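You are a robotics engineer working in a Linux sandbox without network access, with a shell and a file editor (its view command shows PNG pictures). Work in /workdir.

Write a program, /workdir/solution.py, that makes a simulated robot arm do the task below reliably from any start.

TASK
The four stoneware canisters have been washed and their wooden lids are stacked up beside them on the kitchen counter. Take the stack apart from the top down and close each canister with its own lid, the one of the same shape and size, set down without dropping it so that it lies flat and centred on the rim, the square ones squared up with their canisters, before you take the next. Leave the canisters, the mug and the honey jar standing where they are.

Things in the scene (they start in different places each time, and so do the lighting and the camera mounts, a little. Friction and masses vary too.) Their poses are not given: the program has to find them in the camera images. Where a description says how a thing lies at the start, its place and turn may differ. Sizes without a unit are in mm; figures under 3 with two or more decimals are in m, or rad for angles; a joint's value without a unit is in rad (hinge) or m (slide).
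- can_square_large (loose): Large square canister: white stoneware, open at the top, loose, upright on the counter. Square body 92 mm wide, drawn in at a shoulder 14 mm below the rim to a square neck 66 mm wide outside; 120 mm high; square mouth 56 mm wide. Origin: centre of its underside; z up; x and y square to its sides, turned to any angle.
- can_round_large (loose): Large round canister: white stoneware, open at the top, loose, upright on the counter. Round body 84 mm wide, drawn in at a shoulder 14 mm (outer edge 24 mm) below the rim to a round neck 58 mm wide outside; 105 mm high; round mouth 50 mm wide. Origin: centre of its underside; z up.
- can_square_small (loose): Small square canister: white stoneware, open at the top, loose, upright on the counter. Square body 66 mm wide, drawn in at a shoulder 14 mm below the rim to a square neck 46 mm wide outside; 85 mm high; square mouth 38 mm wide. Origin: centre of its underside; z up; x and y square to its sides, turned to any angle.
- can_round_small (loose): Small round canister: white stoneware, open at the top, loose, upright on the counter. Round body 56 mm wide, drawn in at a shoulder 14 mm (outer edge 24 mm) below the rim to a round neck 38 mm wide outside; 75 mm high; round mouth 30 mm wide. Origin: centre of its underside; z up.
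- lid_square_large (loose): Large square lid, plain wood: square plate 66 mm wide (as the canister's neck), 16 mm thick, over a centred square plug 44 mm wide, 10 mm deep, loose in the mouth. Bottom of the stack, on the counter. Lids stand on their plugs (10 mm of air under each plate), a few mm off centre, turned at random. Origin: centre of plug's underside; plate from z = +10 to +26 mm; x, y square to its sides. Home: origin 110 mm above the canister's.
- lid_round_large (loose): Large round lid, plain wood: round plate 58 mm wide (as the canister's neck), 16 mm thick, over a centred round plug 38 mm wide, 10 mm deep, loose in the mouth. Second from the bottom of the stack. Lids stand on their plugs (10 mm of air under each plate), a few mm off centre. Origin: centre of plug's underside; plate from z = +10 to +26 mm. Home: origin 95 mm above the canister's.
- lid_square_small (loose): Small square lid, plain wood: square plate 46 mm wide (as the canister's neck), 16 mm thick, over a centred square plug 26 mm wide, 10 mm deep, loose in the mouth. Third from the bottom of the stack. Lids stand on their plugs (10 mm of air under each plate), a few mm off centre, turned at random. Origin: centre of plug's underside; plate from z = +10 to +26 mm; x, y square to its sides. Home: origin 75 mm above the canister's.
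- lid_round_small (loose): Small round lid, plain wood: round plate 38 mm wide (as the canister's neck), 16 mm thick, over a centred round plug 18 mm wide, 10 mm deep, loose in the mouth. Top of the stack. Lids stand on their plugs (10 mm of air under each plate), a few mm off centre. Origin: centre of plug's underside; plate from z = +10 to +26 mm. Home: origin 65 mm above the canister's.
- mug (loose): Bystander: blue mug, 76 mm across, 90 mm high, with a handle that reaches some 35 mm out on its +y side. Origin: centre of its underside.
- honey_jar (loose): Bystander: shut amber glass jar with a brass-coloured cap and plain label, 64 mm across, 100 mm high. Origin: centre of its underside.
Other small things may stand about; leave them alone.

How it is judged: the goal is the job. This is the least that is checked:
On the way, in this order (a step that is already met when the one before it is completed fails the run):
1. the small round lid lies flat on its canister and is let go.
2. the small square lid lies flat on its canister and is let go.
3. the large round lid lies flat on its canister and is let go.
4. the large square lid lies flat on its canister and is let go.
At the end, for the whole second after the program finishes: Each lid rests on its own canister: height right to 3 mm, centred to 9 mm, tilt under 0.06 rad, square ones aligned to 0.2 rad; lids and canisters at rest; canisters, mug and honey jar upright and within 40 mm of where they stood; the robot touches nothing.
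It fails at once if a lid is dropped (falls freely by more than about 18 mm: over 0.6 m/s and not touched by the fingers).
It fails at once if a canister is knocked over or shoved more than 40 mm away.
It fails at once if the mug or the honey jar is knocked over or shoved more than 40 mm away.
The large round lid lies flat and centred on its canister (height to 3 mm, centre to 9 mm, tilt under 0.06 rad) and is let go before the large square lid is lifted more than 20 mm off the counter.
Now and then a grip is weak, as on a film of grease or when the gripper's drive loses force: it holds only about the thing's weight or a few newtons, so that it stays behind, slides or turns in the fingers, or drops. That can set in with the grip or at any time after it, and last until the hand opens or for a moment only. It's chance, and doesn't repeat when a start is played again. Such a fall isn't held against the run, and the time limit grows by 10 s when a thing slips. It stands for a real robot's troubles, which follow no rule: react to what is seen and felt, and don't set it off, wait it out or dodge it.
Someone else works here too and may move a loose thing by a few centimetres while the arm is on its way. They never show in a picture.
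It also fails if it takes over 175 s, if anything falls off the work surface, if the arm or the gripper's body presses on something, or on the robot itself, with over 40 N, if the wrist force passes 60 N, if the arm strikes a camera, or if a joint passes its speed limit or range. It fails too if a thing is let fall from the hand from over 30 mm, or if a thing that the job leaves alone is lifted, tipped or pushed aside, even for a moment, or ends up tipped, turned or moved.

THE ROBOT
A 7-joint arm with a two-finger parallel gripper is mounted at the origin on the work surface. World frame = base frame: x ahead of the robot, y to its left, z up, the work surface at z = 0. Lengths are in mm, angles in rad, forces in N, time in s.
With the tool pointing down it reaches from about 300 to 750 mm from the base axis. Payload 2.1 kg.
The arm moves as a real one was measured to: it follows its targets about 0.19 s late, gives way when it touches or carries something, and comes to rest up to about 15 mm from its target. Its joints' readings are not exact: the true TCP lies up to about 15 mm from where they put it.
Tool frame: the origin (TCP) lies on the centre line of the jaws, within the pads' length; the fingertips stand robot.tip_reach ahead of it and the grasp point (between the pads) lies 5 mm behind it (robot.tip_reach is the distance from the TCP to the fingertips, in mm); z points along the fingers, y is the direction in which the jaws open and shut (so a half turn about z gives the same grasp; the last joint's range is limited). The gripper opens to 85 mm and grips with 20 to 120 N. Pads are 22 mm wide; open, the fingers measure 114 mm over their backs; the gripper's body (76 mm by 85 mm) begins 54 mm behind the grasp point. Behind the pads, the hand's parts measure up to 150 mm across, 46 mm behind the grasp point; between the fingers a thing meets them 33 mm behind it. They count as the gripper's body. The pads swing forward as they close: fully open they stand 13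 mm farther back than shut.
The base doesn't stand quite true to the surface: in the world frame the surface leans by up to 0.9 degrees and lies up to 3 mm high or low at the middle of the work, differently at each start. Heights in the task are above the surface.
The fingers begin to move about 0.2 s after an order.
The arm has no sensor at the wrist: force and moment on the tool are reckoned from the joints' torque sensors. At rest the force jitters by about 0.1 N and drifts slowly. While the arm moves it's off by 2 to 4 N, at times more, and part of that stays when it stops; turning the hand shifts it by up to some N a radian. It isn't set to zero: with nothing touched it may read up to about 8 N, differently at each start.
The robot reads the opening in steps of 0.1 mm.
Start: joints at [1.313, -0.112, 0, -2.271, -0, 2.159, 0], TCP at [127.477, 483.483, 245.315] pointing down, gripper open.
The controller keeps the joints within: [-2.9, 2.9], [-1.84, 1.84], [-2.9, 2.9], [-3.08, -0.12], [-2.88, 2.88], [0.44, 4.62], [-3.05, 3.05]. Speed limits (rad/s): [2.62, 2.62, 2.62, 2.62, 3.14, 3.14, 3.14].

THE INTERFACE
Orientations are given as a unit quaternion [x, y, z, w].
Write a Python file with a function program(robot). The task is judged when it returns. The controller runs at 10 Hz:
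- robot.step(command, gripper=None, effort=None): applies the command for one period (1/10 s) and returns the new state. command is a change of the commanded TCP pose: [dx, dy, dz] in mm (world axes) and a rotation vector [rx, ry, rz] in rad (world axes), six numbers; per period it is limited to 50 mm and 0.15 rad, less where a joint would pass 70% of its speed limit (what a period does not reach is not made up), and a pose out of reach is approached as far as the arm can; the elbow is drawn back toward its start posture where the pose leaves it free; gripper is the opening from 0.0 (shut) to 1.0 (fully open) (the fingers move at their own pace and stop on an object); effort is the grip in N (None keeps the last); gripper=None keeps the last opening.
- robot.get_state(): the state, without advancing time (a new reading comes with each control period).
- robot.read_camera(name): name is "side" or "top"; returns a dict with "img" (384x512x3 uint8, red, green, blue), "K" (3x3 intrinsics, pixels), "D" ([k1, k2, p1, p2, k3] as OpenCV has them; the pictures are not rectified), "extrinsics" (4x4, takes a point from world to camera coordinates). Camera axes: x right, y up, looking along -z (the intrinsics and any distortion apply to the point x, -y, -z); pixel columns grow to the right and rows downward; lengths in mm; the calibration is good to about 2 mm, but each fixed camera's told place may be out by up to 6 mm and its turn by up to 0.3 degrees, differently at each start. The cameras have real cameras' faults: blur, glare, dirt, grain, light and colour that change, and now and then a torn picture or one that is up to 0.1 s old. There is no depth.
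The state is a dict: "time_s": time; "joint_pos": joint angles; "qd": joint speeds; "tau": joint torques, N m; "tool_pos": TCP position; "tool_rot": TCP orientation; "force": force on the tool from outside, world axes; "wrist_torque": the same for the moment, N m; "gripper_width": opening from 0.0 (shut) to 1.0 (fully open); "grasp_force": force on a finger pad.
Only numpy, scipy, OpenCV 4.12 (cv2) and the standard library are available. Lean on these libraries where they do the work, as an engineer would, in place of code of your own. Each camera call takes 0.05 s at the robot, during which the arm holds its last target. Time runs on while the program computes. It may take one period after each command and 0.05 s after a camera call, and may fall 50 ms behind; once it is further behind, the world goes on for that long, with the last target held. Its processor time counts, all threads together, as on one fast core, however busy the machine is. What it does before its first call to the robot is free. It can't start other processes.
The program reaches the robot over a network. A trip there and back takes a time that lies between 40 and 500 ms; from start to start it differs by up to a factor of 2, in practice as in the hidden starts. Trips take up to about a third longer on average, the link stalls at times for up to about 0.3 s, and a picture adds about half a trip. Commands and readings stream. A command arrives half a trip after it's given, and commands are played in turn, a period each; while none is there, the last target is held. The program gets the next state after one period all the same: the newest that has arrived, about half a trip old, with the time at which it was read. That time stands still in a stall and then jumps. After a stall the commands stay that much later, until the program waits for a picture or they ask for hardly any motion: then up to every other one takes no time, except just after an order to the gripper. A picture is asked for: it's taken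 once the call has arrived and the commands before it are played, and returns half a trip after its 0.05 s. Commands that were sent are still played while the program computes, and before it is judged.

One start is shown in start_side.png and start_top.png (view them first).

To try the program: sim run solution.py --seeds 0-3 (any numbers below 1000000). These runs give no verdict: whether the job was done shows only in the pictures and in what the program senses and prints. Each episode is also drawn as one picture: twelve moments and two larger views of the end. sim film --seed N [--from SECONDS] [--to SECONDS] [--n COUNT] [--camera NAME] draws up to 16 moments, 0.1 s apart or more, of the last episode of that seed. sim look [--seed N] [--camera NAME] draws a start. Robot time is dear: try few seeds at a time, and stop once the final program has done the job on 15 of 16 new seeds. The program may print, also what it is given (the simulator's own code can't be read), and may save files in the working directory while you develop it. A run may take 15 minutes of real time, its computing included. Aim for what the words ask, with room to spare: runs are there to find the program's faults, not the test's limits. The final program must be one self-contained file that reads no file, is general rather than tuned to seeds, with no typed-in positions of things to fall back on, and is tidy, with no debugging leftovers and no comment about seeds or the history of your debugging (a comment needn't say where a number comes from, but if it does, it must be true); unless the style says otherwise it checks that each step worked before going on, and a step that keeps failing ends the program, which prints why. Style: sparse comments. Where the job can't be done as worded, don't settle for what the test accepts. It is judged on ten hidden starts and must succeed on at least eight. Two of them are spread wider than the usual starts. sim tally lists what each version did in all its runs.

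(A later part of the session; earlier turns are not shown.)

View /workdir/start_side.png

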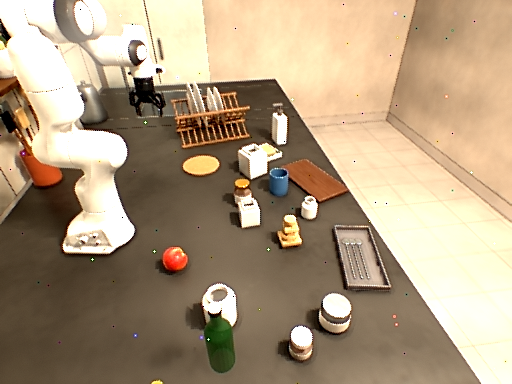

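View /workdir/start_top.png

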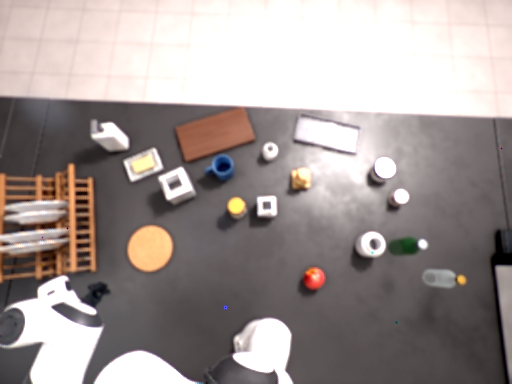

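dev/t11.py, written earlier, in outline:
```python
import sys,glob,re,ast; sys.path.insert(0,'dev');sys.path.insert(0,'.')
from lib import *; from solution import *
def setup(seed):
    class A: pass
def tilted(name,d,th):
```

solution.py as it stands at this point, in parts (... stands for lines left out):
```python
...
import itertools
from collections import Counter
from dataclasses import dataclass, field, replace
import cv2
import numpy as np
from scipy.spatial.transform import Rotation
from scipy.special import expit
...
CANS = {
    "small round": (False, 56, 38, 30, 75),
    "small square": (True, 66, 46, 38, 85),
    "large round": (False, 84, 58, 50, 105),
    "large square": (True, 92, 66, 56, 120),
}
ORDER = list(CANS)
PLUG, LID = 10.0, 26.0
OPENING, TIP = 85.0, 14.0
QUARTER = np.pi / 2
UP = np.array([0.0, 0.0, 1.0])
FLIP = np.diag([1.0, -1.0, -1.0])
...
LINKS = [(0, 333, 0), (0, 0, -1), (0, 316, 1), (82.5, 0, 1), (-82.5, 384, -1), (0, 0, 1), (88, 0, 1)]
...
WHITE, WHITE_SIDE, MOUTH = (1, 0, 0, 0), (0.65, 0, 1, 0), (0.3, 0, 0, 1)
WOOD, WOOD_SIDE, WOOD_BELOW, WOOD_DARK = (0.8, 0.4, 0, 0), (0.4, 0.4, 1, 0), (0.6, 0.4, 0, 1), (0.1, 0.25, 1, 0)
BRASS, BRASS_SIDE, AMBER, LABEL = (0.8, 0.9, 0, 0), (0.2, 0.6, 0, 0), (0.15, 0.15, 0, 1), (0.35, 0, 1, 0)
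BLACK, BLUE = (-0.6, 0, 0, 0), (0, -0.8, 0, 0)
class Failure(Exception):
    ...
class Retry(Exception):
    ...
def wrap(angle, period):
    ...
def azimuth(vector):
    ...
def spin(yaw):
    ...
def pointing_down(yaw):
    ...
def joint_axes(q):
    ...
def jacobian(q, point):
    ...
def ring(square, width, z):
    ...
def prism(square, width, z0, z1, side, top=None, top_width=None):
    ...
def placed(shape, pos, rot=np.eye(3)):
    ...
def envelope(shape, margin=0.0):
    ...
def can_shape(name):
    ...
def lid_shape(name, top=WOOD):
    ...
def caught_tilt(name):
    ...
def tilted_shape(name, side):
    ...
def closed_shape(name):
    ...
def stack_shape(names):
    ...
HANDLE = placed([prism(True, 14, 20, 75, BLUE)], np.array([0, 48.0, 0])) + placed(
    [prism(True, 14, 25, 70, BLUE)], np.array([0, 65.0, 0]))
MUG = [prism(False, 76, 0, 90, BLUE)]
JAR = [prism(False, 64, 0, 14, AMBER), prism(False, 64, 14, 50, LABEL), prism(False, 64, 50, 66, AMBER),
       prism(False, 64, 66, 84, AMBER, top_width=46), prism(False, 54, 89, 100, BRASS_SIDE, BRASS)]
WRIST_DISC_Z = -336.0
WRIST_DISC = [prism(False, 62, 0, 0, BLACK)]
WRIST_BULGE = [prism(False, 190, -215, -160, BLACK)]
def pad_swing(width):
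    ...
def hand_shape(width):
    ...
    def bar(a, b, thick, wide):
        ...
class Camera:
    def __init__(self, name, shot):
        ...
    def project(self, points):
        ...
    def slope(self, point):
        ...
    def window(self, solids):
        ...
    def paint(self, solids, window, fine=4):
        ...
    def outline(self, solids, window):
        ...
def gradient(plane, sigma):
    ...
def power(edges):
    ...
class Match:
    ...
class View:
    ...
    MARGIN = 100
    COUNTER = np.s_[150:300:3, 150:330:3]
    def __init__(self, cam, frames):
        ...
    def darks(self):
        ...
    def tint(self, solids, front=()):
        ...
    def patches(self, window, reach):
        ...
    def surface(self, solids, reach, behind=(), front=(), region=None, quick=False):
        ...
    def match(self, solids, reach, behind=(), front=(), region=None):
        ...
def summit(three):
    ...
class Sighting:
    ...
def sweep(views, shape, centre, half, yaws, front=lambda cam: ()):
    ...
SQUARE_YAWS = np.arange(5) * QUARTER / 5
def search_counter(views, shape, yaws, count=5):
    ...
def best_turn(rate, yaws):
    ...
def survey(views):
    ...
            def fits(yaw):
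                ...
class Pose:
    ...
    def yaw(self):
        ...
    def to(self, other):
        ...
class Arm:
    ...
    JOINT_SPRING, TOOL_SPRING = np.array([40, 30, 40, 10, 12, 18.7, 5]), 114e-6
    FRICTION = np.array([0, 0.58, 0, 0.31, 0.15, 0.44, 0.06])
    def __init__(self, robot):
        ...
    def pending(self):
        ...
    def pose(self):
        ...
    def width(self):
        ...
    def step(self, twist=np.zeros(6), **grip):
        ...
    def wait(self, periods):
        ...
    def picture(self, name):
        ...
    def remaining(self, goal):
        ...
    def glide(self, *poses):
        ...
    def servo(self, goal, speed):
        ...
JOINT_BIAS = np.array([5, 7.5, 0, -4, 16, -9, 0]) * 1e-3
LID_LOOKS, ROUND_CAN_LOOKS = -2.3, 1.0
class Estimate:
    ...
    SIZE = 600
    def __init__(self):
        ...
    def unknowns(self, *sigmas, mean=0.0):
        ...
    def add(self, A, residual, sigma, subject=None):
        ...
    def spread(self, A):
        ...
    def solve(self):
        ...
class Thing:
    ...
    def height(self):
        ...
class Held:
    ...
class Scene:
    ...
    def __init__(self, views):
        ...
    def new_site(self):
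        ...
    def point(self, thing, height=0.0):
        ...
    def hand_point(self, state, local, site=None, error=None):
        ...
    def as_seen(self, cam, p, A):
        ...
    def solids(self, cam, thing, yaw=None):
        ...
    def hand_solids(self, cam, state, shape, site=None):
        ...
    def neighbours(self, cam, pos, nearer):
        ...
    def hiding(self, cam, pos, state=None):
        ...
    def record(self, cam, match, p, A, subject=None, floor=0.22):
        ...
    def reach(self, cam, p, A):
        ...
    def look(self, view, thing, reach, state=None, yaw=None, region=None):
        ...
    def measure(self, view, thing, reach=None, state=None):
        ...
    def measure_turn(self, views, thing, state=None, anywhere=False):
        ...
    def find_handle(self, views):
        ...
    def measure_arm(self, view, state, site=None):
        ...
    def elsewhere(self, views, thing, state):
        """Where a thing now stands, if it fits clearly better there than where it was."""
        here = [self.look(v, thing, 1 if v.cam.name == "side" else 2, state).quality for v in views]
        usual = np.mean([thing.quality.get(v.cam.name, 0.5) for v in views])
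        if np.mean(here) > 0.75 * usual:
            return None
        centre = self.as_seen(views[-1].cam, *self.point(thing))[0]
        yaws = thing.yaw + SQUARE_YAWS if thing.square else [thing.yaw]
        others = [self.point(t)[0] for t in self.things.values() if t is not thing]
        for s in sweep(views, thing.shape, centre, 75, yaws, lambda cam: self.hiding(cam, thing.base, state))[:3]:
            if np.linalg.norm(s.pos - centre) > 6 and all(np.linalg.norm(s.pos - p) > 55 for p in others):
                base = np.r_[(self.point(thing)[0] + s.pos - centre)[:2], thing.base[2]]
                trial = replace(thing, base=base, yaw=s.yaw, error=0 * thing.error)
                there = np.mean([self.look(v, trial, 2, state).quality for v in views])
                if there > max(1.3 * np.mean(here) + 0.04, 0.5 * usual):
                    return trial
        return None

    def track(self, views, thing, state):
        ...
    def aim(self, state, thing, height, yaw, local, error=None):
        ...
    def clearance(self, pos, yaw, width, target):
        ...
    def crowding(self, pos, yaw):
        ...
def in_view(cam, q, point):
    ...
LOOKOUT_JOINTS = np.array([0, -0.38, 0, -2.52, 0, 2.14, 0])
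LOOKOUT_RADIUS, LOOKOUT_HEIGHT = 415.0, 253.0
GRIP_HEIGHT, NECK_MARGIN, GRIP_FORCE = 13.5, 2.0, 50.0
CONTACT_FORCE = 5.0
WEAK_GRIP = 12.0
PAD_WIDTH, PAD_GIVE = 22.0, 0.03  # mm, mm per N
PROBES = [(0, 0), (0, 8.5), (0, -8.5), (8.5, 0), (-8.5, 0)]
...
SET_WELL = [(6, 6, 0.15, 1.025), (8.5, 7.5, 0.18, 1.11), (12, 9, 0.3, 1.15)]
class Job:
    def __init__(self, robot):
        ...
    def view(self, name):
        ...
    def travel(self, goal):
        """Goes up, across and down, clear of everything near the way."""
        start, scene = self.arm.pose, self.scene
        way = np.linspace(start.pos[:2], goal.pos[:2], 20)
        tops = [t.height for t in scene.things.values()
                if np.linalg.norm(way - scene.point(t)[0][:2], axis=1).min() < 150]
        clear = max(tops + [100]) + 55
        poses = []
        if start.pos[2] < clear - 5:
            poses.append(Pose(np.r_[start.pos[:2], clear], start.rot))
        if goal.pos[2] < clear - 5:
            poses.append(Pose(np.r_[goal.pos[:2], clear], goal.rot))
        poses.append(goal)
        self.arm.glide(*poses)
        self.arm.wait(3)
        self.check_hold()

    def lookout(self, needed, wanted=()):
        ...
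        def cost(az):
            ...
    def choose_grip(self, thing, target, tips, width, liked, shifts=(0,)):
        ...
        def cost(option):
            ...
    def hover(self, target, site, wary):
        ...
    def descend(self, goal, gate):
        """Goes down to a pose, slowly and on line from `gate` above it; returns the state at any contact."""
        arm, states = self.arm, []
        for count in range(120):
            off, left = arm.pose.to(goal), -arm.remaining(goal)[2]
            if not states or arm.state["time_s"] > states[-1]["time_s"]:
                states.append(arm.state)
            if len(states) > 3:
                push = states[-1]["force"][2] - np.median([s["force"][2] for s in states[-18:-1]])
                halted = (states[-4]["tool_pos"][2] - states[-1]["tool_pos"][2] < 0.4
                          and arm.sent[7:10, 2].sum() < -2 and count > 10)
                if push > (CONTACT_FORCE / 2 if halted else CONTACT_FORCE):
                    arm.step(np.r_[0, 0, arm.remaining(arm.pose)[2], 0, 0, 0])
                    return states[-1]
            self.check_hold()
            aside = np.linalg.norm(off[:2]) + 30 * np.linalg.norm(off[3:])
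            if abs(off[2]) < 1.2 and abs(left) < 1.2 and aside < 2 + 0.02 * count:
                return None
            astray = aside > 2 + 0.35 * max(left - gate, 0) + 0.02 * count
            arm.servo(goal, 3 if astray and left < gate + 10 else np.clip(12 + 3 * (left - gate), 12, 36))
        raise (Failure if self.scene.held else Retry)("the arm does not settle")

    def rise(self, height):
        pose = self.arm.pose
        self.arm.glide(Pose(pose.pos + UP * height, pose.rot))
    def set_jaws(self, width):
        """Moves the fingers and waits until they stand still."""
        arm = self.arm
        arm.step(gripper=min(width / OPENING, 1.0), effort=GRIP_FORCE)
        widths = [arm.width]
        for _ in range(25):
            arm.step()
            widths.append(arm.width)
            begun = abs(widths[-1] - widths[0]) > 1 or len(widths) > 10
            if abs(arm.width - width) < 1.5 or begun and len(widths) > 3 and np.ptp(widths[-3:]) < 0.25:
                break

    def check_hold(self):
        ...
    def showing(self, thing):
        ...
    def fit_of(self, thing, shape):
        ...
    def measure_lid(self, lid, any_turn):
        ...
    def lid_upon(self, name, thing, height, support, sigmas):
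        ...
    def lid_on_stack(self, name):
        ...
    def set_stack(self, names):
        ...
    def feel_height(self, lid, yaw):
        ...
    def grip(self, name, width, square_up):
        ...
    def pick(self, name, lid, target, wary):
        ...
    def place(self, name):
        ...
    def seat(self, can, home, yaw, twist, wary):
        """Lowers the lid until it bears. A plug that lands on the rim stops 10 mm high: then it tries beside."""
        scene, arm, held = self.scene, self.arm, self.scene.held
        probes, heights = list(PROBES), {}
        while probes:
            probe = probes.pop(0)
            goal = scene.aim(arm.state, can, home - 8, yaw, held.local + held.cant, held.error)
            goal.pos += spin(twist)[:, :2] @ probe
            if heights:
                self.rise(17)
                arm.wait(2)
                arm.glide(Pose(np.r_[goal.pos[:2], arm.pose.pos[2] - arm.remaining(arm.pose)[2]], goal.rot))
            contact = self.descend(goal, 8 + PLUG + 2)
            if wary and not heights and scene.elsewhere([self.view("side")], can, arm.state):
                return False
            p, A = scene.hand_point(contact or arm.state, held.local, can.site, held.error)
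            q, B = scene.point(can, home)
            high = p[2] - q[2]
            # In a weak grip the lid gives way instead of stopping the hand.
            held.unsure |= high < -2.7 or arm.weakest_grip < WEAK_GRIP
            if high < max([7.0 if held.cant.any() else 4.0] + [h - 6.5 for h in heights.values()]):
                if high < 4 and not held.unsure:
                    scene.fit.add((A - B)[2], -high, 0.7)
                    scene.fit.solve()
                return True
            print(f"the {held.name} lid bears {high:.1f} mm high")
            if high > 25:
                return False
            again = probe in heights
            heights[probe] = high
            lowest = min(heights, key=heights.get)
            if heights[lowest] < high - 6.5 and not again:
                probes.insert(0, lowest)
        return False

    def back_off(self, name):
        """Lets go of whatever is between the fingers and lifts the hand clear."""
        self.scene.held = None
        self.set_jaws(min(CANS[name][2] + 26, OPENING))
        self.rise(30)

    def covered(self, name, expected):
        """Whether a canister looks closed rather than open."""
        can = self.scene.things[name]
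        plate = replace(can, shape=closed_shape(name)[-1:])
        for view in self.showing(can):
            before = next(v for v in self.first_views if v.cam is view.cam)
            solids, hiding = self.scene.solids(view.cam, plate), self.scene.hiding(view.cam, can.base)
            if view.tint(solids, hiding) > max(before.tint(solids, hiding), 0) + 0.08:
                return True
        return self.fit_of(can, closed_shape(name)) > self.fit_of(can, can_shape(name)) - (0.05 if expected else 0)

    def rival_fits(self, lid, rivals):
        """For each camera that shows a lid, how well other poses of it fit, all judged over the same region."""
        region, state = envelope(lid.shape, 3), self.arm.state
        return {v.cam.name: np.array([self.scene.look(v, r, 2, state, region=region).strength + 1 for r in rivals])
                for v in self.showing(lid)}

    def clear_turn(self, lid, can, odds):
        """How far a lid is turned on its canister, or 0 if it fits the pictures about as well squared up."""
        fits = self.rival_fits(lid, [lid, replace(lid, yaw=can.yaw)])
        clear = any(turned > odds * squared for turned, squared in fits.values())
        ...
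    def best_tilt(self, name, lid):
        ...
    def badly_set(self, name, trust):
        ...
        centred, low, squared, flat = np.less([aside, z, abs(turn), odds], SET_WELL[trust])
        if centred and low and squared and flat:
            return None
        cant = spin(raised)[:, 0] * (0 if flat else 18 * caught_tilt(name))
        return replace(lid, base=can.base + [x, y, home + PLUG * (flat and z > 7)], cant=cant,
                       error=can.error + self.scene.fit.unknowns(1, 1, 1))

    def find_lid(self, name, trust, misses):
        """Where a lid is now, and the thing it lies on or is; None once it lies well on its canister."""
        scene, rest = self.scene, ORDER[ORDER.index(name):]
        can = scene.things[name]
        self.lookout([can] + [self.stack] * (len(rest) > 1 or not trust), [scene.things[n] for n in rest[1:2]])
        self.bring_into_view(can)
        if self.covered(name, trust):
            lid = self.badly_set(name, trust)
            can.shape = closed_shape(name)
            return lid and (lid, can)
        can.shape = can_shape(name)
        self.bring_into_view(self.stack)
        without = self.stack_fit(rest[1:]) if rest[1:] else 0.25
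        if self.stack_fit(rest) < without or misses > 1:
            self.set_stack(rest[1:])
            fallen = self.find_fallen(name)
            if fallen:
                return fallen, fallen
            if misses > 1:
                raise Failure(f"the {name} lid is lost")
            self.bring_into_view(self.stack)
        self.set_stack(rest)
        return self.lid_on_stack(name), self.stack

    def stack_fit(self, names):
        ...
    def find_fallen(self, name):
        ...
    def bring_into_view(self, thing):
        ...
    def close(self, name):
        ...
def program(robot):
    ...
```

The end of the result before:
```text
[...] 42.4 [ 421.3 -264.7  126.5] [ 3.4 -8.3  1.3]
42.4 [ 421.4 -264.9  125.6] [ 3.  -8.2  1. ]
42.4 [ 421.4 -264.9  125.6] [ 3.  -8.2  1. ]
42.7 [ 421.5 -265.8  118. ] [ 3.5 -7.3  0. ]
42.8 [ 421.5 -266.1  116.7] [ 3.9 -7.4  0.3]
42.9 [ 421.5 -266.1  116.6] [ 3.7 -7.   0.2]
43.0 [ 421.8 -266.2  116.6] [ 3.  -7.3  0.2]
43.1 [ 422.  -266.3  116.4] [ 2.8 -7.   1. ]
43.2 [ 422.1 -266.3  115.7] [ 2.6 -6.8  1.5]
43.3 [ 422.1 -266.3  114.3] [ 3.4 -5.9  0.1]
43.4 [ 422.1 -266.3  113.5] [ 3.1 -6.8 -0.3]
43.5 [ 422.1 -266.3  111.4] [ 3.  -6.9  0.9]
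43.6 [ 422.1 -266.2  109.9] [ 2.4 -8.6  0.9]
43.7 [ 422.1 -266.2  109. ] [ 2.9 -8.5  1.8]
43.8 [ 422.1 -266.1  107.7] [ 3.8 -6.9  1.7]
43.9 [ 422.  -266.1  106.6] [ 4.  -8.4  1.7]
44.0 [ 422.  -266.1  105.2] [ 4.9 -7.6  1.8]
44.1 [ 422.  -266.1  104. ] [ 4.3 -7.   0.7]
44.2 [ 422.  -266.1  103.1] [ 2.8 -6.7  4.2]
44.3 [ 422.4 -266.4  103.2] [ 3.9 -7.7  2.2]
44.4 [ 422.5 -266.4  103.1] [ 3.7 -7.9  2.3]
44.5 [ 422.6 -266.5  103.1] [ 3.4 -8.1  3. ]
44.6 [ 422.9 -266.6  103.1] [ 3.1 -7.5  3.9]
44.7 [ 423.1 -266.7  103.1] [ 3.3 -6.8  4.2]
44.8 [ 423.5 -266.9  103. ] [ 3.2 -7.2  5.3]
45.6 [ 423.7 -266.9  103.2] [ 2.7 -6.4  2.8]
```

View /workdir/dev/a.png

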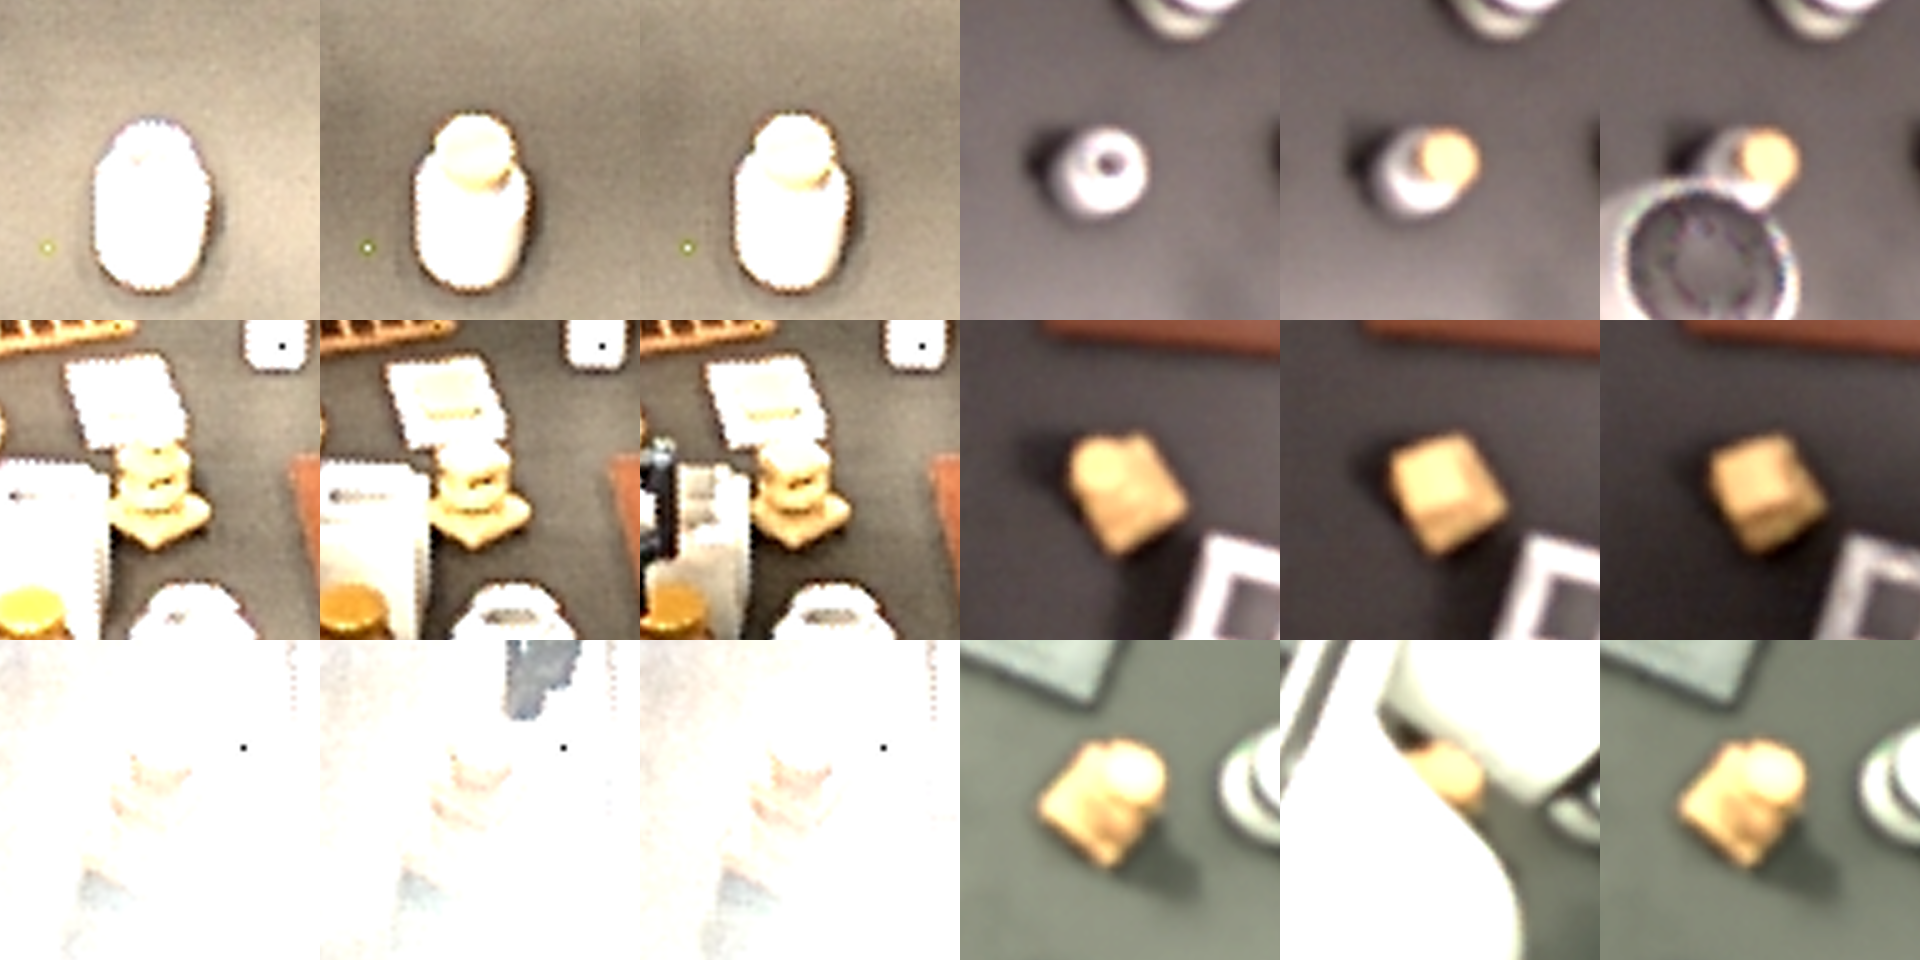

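```bash
cd /workdir && cat > dev/t14.py <<'E'
import sys; sys.path.insert(0,'dev');sys.path.insert(0,'.')
from t11 import *
for seed in sys.argv[1:]:
    job,looks=setup(seed);sc=job.scene
    print(seed,'q',{n:np.round(list(t.quality.values()),2).tolist() for n,t in sc.things.items()})
    for views,st in looks:
        job.views,job.arm.state=views,st;o='%5.1f'%st['time_s']
        for n in ORDER:
            can=sc.things[n];plate=replace(can,shape=closed_shape(n)[-1:]);sh=job.showing(can)
            for v,b in zip(views,job.first_views):
                so,h=sc.solids(v.cam,plate),sc.hiding(v.cam,can.base)
                o+=' %5.2f>%5.2f'%(b.tint(so,h),v.tint(so,h)) if v in sh else ' '*12
            o+=' %5.2f |'%(job.fit_of(can,closed_shape(n))-job.fit_of(can,can_shape(n)))
        print(o)
E
python3 dev/t14.py 104 105 103 106 22 0 7 26 12 19 13 6 11 9
```

```text
104 q {'small round': [0.64, 0.72], 'small square': [0.7, 0.79], 'large round': [0.73, 0.77], 'large square': [0.72, 0.73], 'stack': [0.34, 0.81], 'mug': [0.31, 0.27], 'jar': [0.42, 0.77]}
 32.7 -0.01>-0.01 -0.01> 0.04 -0.01 | -0.00>-0.00 -0.01>-0.01 -0.13 |  0.01> 0.01 -0.01>-0.01 -0.19 |  0.01> 0.01 -0.01>-0.01 -0.19 |
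 36.0 -0.01>-0.00 -0.01> 0.04 -0.01 | -0.00>-0.00             -0.16 |  0.01> 0.02             -0.23 |  0.01> 0.04 -0.01>-0.02 -0.12 |
 38.9 -0.01> 0.00             -0.10 | -0.00> 0.00 -0.01>-0.01 -0.13 |  0.01> 0.03 -0.01>-0.02 -0.19 |             -0.01>-0.01 -0.14 |
105 q {'small round': [0.52, 0.77], 'small square': [0.36, 0.64], 'large round': [0.54, 0.59], 'large square': [0.61, 0.24], 'stack': [0.05, 0.55], 'mug': [0.28, 0.38], 'jar': [0.21, 0.4]}
 13.5 -0.01>-0.01  0.01> 0.02 -0.15 |  0.02> 0.01  0.02> 0.02 -0.11 |  0.11> 0.11  0.01> 0.02 -0.17 |  0.03> 0.02  0.02> 0.02 -0.33 |
103 q {'small round': [0.71, 0.83], 'small square': [0.68, 0.76], 'large round': [0.62, 0.72], 'large square': [0.49, 0.59], 'stack': [0.43, 0.52], 'mug': [0.14, 0.31], 'jar': [0.52, 0.56]}
 33.4  0.01> 0.10 -0.00>-0.00  0.05 |  0.03> 0.06 -0.00>-0.00 -0.10 | -0.04>-0.03 -0.00> 0.00 -0.08 | -0.03>-0.03 -0.00>-0.00 -0.09 |
 61.8  0.01> 0.09 -0.00>-0.00  0.04 |  0.03> 0.02 -0.00>-0.00  0.05 | -0.04>-0.03 -0.00> 0.00 -0.08 | -0.03>-0.03 -0.00> 0.00 -0.11 |
106 q {'small round': [0.48, 0.82], 'small square': [0.36, 0.79], 'large round': [0.45, 0.68], 'large square': [0.38, 0.59], 'stack': [0.44, 0.8], 'mug': [0.0, 0.37], 'jar': [0.31, 0.78]}
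 29.9  0.05> 0.17 -0.01> 0.10  0.14 | -0.03>-0.00 -0.01>-0.01 -0.13 |  0.01> 0.02             -0.16 | -0.00> 0.00             -0.14 |
 48.9  0.05> 0.17 -0.01> 0.12  0.16 | -0.03> 0.12 -0.01> 0.15  0.16 |  0.01> 0.01 -0.01>-0.01 -0.16 | -0.00>-0.00 -0.01>-0.01 -0.21 |
22 q {'small round': [0.67, 0.66], 'small square': [0.38, 0.76], 'large round': [0.66, 0.75], 'large square': [0.38, 0.72], 'stack': [0.28, 0.67], 'mug': [0.15, 0.28], 'jar': [0.46, 0.66]}
 33.8 -0.00> 0.08  0.01> 0.05  0.15 |  0.00> 0.00  0.02> 0.01 -0.17 |  0.02> 0.02  0.02> 0.02 -0.22 |  0.07> 0.07  0.01> 0.01 -0.21 |
 56.6 -0.00> 0.07  0.01> 0.01  0.13 |  0.00> 0.08  0.02> 0.08  0.04 |  0.02> 0.01  0.02> 0.02 -0.22 |  0.07> 0.07  0.01> 0.01 -0.20 |
 78.9 -0.00> 0.08  0.01> 0.08  0.17 |  0.00> 0.08              0.02 |  0.02> 0.07  0.02> 0.15  0.14 |  0.07> 0.04  0.01> 0.03 -0.26 |
101.9 -0.00> 0.07  0.01> 0.10  0.18 |  0.00> 0.08              0.01 |  0.02> 0.07  0.02> 0.18  0.15 |  0.07> 0.07  0.01> 0.11  0.12 |
0 q {'small round': [0.59, 0.82], 'small square': [0.58, 0.76], 'large round': [0.53, 0.71], 'large square': [0.43, 0.68], 'stack': [0.18, 0.53], 'mug': [0.11, 0.29], 'jar': [0.46, 0.79]}
 24.9  0.03> 0.10  0.01> 0.11  0.15 |  0.11> 0.11  0.01> 0.02 -0.20 |  0.03> 0.02  0.01> 0.01 -0.16 |  0.03> 0.02 -0.00> 0.00 -0.13 |
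 43.4  0.03> 0.19  0.01> 0.24  0.24 |  0.11> 0.16  0.01> 0.17  0.18 |  0.03>-0.00  0.01> 0.01 -0.14 |  0.03> 0.01             -0.13 |
 61.6  0.03> 0.10  0.01> 0.11  0.15 |  0.11> 0.18  0.01> 0.14  0.18 |  0.03> 0.07  0.01> 0.06  0.10 |  0.03> 0.01 -0.00>-0.01 -0.16 |
 77.1  0.03> 0.19  0.01> 0.24  0.24 |  0.11> 0.16  0.01> 0.18  0.18 |  0.03> 0.05  0.01> 0.10  0.11 |  0.03> 0.08              0.10 |
7 q {'small round': [0.65, 0.69], 'small square': [0.47, 0.74], 'large round': [0.51, 0.72], 'large square': [0.5, 0.69], 'stack': [0.39, 0.61], 'mug': [0.27, 0.29], 'jar': [0.44, 0.8]}
 25.8  0.01> 0.07  0.01> 0.07  0.09 |  0.06> 0.06  0.01> 0.01 -0.08 | -0.00> 0.00  0.01> 0.01 -0.19 |  0.04> 0.05             -0.11 |
 47.9  0.01> 0.06  0.01> 0.08  0.08 |  0.06> 0.08  0.01> 0.13  0.14 | -0.00> 0.00  0.01> 0.01 -0.22 |  0.04> 0.04  0.01> 0.01 -0.14 |
 65.3  0.01> 0.06  0.01> 0.06  0.07 |  0.06> 0.09  0.01> 0.12  0.13 | -0.00> 0.07  0.01> 0.17  0.17 |  0.04> 0.04  0.01> 0.01 -0.14 |
 83.3  0.01> 0.06  0.01> 0.07  0.07 |  0.06> 0.10  0.01> 0.12  0.13 | -0.00> 0.05  0.01> 0.17  0.16 |  0.04> 0.06  0.01> 0.06  0.06 |
26 q {'small round': [0.74, 0.84], 'small square': [0.64, 0.74], 'large round': [0.76, 0.73], 'large square': [0.63, 0.66], 'stack': [0.55, 0.8], 'mug': [0.4, 0.33], 'jar': [0.51, 0.84]}
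 27.1  0.01> 0.06  0.01> 0.14  0.12 | -0.01>-0.01  0.01> 0.01 -0.09 | -0.00> 0.00  0.01> 0.02 -0.15 |  0.01> 0.01  0.00> 0.01 -0.07 |
 45.5  0.01> 0.05  0.01> 0.04  0.08 | -0.01> 0.04  0.01> 0.14  0.12 | -0.00>-0.00  0.01> 0.01 -0.14 |  0.01> 0.01  0.00> 0.01 -0.08 |
 65.1  0.01> 0.06  0.01> 0.15  0.12 | -0.01> 0.01  0.01> 0.03  0.06 | -0.00> 0.03  0.01> 0.00  0.08 |  0.01> 0.01  0.00> 0.01 -0.07 |
 85.0  0.01> 0.05              0.07 | -0.01> 0.00  0.01> 0.06  0.07 | -0.00> 0.03              0.13 |  0.01> 0.01  0.00> 0.10  0.11 |
12 q {'small round': [0.73, 0.72], 'small square': [0.54, 0.38], 'large round': [0.66, 0.69], 'large square': [0.62, 0.65], 'stack': [0.62, 0.68], 'mug': [0.38, 0.27], 'jar': [0.65, 0.6]}
 28.8 -0.03> 0.18 -0.00> 0.03  0.10 | -0.03>-0.05 -0.00>-0.01 -0.14 |  0.03> 0.02 -0.01>-0.02 -0.09 | -0.00>-0.01 -0.01>-0.02 -0.17 |
 49.9 -0.03> 0.20              0.07 | -0.03> 0.23 -0.00> 0.00  0.12 |  0.03> 0.02 -0.01>-0.01 -0.10 | -0.00>-0.01 -0.01>-0.02 -0.20 |
 70.3 -0.03> 0.20 -0.00> 0.05  0.10 | -0.03> 0.13 -0.00> 0.01  0.09 |  0.03> 0.20 -0.01> 0.08  0.09 | -0.00>-0.00 -0.01>-0.01 -0.15 |
 88.9 -0.03> 0.21              0.09 | -0.03> 0.16 -0.00> 0.00  0.11 |  0.03> 0.21 -0.01> 0.07  0.09 | -0.00> 0.18 -0.01> 0.06  0.14 |
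19 q {'small round': [0.7, 0.74], 'small square': [0.6, 0.62], 'large round': [0.66, 0.73], 'large square': [0.67, 0.68], 'stack': [0.45, 0.6], 'mug': [0.4, 0.35], 'jar': [0.59, 0.8]}
 26.9  0.00> 0.16  0.01> 0.07  0.08 | -0.02>-0.01  0.01> 0.00 -0.19 |  0.01>-0.00  0.02> 0.01 -0.10 |              0.01> 0.01 -0.08 |
 45.7  0.00> 0.15              0.03 | -0.02> 0.15  0.01> 0.10  0.18 |  0.01> 0.00  0.02> 0.02 -0.10 |              0.01> 0.02 -0.11 |
 64.2  0.00> 0.12  0.01> 0.11  0.09 | -0.02> 0.12  0.01> 0.12  0.14 |  0.01> 0.17  0.02> 0.24  0.12 |  0.15> 0.12  0.01> 0.02 -0.07 |
 83.2  0.00> 0.09  0.01> 0.10  0.07 | -0.02> 0.09  0.01> 0.10  0.13 |  0.01> 0.15  0.02> 0.24  0.12 |  0.15> 0.14  0.01> 0.18  0.16 |
13 q {'small round': [0.4, 0.84], 'small square': [0.45, 0.82], 'large round': [0.44, 0.78], 'large square': [0.54, 0.71], 'stack': [0.4, 0.81], 'mug': [0.09, 0.2], 'jar': [0.3, 0.73]}
 30.1 -0.04> 0.12  0.01> 0.19  0.17 | -0.01>-0.01  0.00> 0.01 -0.15 | -0.01>-0.01 -0.01> 0.02 -0.17 |  0.03> 0.03 -0.00> 0.02 -0.29 |
 49.0 -0.04> 0.12  0.01> 0.18  0.16 | -0.01> 0.09  0.00> 0.18  0.13 | -0.01>-0.01 -0.01> 0.00 -0.17 |  0.03> 0.03 -0.00> 0.02 -0.29 |
 69.0 -0.04> 0.13  0.01> 0.18  0.17 | -0.01> 0.14  0.00> 0.24  0.20 | -0.01> 0.08 -0.01> 0.13  0.13 |  0.03> 0.05 -0.00> 0.01 -0.28 |
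 88.4 -0.04> 0.12  0.01> 0.19  0.20 | -0.01> 0.09  0.00> 0.22  0.19 | -0.01> 0.08 -0.01> 0.14  0.14 |  0.03> 0.10 -0.00> 0.18  0.21 |
6 q {'small round': [0.33, 0.78], 'small square': [0.39, 0.75], 'large round': [0.47, 0.59], 'large square': [0.36, 0.63], 'stack': [0.29, 0.62], 'mug': [0.0, 0.3], 'jar': [0.22, 0.63]}
 38.6  0.13> 0.42 -0.00> 0.04  0.14 |  0.16> 0.19 -0.00>-0.01 -0.12 |  0.25> 0.28  0.00> 0.00 -0.20 |  0.26> 0.25 -0.00>-0.00 -0.06 |
 61.9             -0.00> 0.04  0.07 |  0.16> 0.49 -0.00> 0.02  0.10 |  0.25> 0.26  0.00>-0.00 -0.18 |  0.26> 0.26 -0.00>-0.00 -0.04 |
 84.5  0.13> 0.37 -0.00> 0.05  0.11 |  0.16> 0.45 -0.00> 0.04  0.09 |  0.25> 0.57  0.00>-0.00  0.10 |  0.26> 0.27 -0.00>-0.00 -0.05 |
107.9  0.13> 0.42              0.22 |  0.16> 0.49 -0.00> 0.01  0.11 |  0.25> 0.56  0.00> 0.00  0.11 |  0.26> 0.47 -0.00> 0.02  0.11 |
11 q {'small round': [0.57, 0.69], 'small square': [0.68, 0.65], 'large round': [0.69, 0.7], 'large square': [0.57, 0.58], 'stack': [0.25, 0.4], 'mug': [0.29, 0.31], 'jar': [0.47, 0.39]}
 36.1  0.07> 0.08  0.00> 0.00  0.04 | -0.03>-0.03  0.00> 0.00 -0.07 | -0.01> 0.00  0.00> 0.00 -0.08 | -0.01>-0.01  0.00> 0.00 -0.06 |
 61.9  0.07> 0.06              0.06 | -0.03>-0.01  0.00> 0.00  0.08 | -0.01>-0.00  0.00> 0.00 -0.09 | -0.01>-0.01  0.00> 0.00 -0.06 |
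 85.7  0.07> 0.02              0.08 | -0.03>-0.03  0.00> 0.00  0.07 | -0.01> 0.03  0.00> 0.00  0.11 | -0.01>-0.01  0.00> 0.00 -0.03 |
108.5              0.00> 0.00  0.02 | -0.03> 0.02  0.00> 0.01  0.10 | -0.01> 0.04  0.00> 0.00  0.10 | -0.01> 0.03  0.00> 0.00  0.12 |
9 q {'small round': [0.49, 0.6], 'small square': [0.58, 0.68], 'large round': [0.51, 0.65], 'large square': [0.39, 0.43], 'stack': [0.25, 0.46], 'mug': [0.13, 0.18], 'jar': [0.45, 0.53]}
 31.1  0.01> 0.07  0.00>-0.00  0.06 | -0.02>-0.03 -0.00>-0.00 -0.15 | -0.01>-0.02 -0.00>-0.00 -0.15 | -0.01>-0.02             -0.19 |
 53.1  0.01> 0.07  0.00> 0.00  0.05 | -0.02> 0.06 -0.00>-0.00  0.10 | -0.01>-0.01 -0.00>-0.00 -0.15 | -0.01> 0.00 -0.00> 0.00 -0.10 |
 73.5  0.01> 0.07  0.00>-0.00  0.05 | -0.02> 0.07 -0.00>-0.00  0.10 | -0.01> 0.03 -0.00>-0.00  0.09 | -0.01>-0.01 -0.00>-0.00 -0.10 |
 93.9  0.01> 0.07  0.00>-0.00  0.05 | -0.02> 0.05 -0.00>-0.00  0.10 | -0.01> 0.04 -0.00>-0.00  0.11 | -0.01> 0.04 -0.00> 0.00  0.10 |
```

```bash
cd /workdir && cat > dev/p27.py <<'E'
s=open('solution.py').read()
def rep(a,b):
    global s
    assert s.count(a)==1,(s.count(a),a); s=s.replace(a,b)
def between(a,b,new):
    global s
    i=s.index(a);j=s.index(b,i);s=s[:i]+new+s[j:]
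between('''        arm, states = self.arm, []''','''            self.check_hold()
            aside''','''        arm = self.arm
        heights, free_forces = [arm.state["tool_pos"][2]], [arm.state["force"][2]]
        for count in range(120):
            state, off, left = arm.state, arm.pose.to(goal), -arm.remaining(goal)[2]
            halted = count > 10 and heights[-4:][0] - heights[-1] < 0.4 and arm.sent[7:10, 2].sum() < -2
            if state["force"][2] - np.median(free_forces[-15:]) > (CONTACT_FORCE / 2 if halted else CONTACT_FORCE):
                arm.step(np.r_[0, 0, arm.remaining(arm.pose)[2], 0, 0, 0])
                return state
''')
rep('''np.clip(12 + 3 * (left - gate), 12, 36))
''','''np.clip(12 + 3 * (left - gate), 12, 36))
            if arm.state["time_s"] > state["time_s"]:
                heights.append(arm.state["tool_pos"][2])
                if heights[-1] < heights[-2] - 0.15:
                    free_forces.append(arm.state["force"][2])
''')
rep('''        if np.mean(here) > 0.75 * usual:''','''        if np.mean(here) > 0.75 * usual or usual * len(views) < 0.2:''')
rep("0.04, 0.5 * usual):","0.04, 0.5 * usual, 0.2 / len(views)):")
between('''    def covered(self''','''    def rival_fits''','''    def covered(self, name, expected):
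        """Whether a canister looks closed now, compared with how it looked open at the start."""
        scene, can = self.scene, self.scene.things[name]
        shut, bare = replace(can, shape=closed_shape(name)), replace(can, shape=can_shape(name))
        leads = []
        for view in self.showing(can):
            before = next(v for v in self.first_views if v.cam is view.cam)
            plate, hiding = scene.solids(view.cam, shut)[-1:], scene.hiding(view.cam, can.base)
            if view.tint(plate, hiding) > max(before.tint(plate, hiding), 0) + 0.08:
                return True
            leads.append([scene.look(v, shut, 2, state).quality - scene.look(v, bare, 2, state).quality
                          for v, state in ((before, None), (view, self.arm.state))])
        then, now = np.mean(leads or [(0, 0)], 0)
        return now > min(max(then + 0.06, then / 2), 0) - 0.04 * expected

''')
rep("held.unsure |= high < -2.7 or","held.unsure |= high < -2.2 * scene.fit.spread(A - B)[2] or")
rep('''    def find_lid(self, name, trust, misses):
        """Where a lid is now, and the thing it lies on or is; None once it lies well on its canister."""''','''    def find_lid(self, name, trust, misses):
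        """Where a lid is now, and the thing it lies on or is; None once it lies well on its canister.

        `trust` is None if the lid was not let go on the canister.
        """''')
rep('''        self.lookout([can] + [self.stack] * (len(rest) > 1 or not trust), ''','''        self.lookout([can] + [self.stack] * (len(rest) > 1 or trust is None), ''')
rep('''        if self.covered(name, trust):
            lid = self.badly_set(name, trust)''','''        if self.covered(name, trust is not None):
            lid = self.badly_set(name, trust or 0)''')
rep("                trust = 0\n","                trust = None\n")
open('solution.py','w').write(s)
E
python3 dev/p27.py; sed -n '/def descend/,/def rise/p' solution.py; cat > dev/t15.py <<'E'
import sys; sys.path.insert(0,'dev');sys.path.insert(0,'.')
from t11 import *
for seed in sys.argv[1:]:
    job,looks=setup(seed);sc=job.scene;o=seed
    for views,st in looks:
        job.views,job.arm.state=views,st
        o+='  '+''.join('.?X'[int(job.covered(n,False))+int(job.covered(n,True))] if any(v.cam.name=='top' for v in job.showing(sc.things[n])) else '_' for n in ORDER)
    print(o)
E
python3 dev/t15.py 104 105 103 106 22 0 7 26 12 19 13 6 11 9 15 20
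```

```text
    def descend(self, goal, gate):
        """Goes down to a pose, slowly and on line from `gate` above it; returns the state at any contact."""
        arm = self.arm
        heights, free_forces = [arm.state["tool_pos"][2]], [arm.state["force"][2]]
        for count in range(120):
            state, off, left = arm.state, arm.pose.to(goal), -arm.remaining(goal)[2]
            halted = count > 10 and heights[-4:][0] - heights[-1] < 0.4 and arm.sent[7:10, 2].sum() < -2
            if state["force"][2] - np.median(free_forces[-15:]) > (CONTACT_FORCE / 2 if halted else CONTACT_FORCE):
                arm.step(np.r_[0, 0, arm.remaining(arm.pose)[2], 0, 0, 0])
                return state
            self.check_hold()
            aside = np.linalg.norm(off[:2]) + 30 * np.linalg.norm(off[3:])
            if abs(off[2]) < 1.2 and abs(left) < 1.2 and aside < 2 + 0.02 * count:
                return None
            astray = aside > 2 + 0.35 * max(left - gate, 0) + 0.02 * count
            arm.servo(goal, 3 if astray and left < gate + 10 else np.clip(12 + 3 * (left - gate), 12, 36))
            if arm.state["time_s"] > state["time_s"]:
                heights.append(arm.state["tool_pos"][2])
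                if heights[-1] < heights[-2] - 0.15:
                    free_forces.append(arm.state["force"][2])
        raise (Failure if self.scene.held else Retry)("the arm does not settle")

    def rise(self, height):
104  X...  X__?  _...
105  ....
103  X...  XX..
106  X?__  XX..
22  X...  XX..  X_X.  X_XX
0  X...  XX._  XXX.  XXX_
7  X.._  XX..  XXX.  XXXX
26  X...  XX..  XXX.  _X_X
12  X...  _X..  XXX.  _XXX
19  X...  _X..  XXX.  XXXX
13  X...  XX..  XXX.  XXXX
6  X...  XX..  XXX.  _XXX
11  X...  _X..  _XX?  XXXX
9  X.._  XX..  XXX.  XXXX
15  X...  X.._  X...  _X..  _X..  _XX.  _XX.  XXX_  XXX_
20  ....  X...  X...  XX..  XXX.  __X.  _XX.  __XX
```

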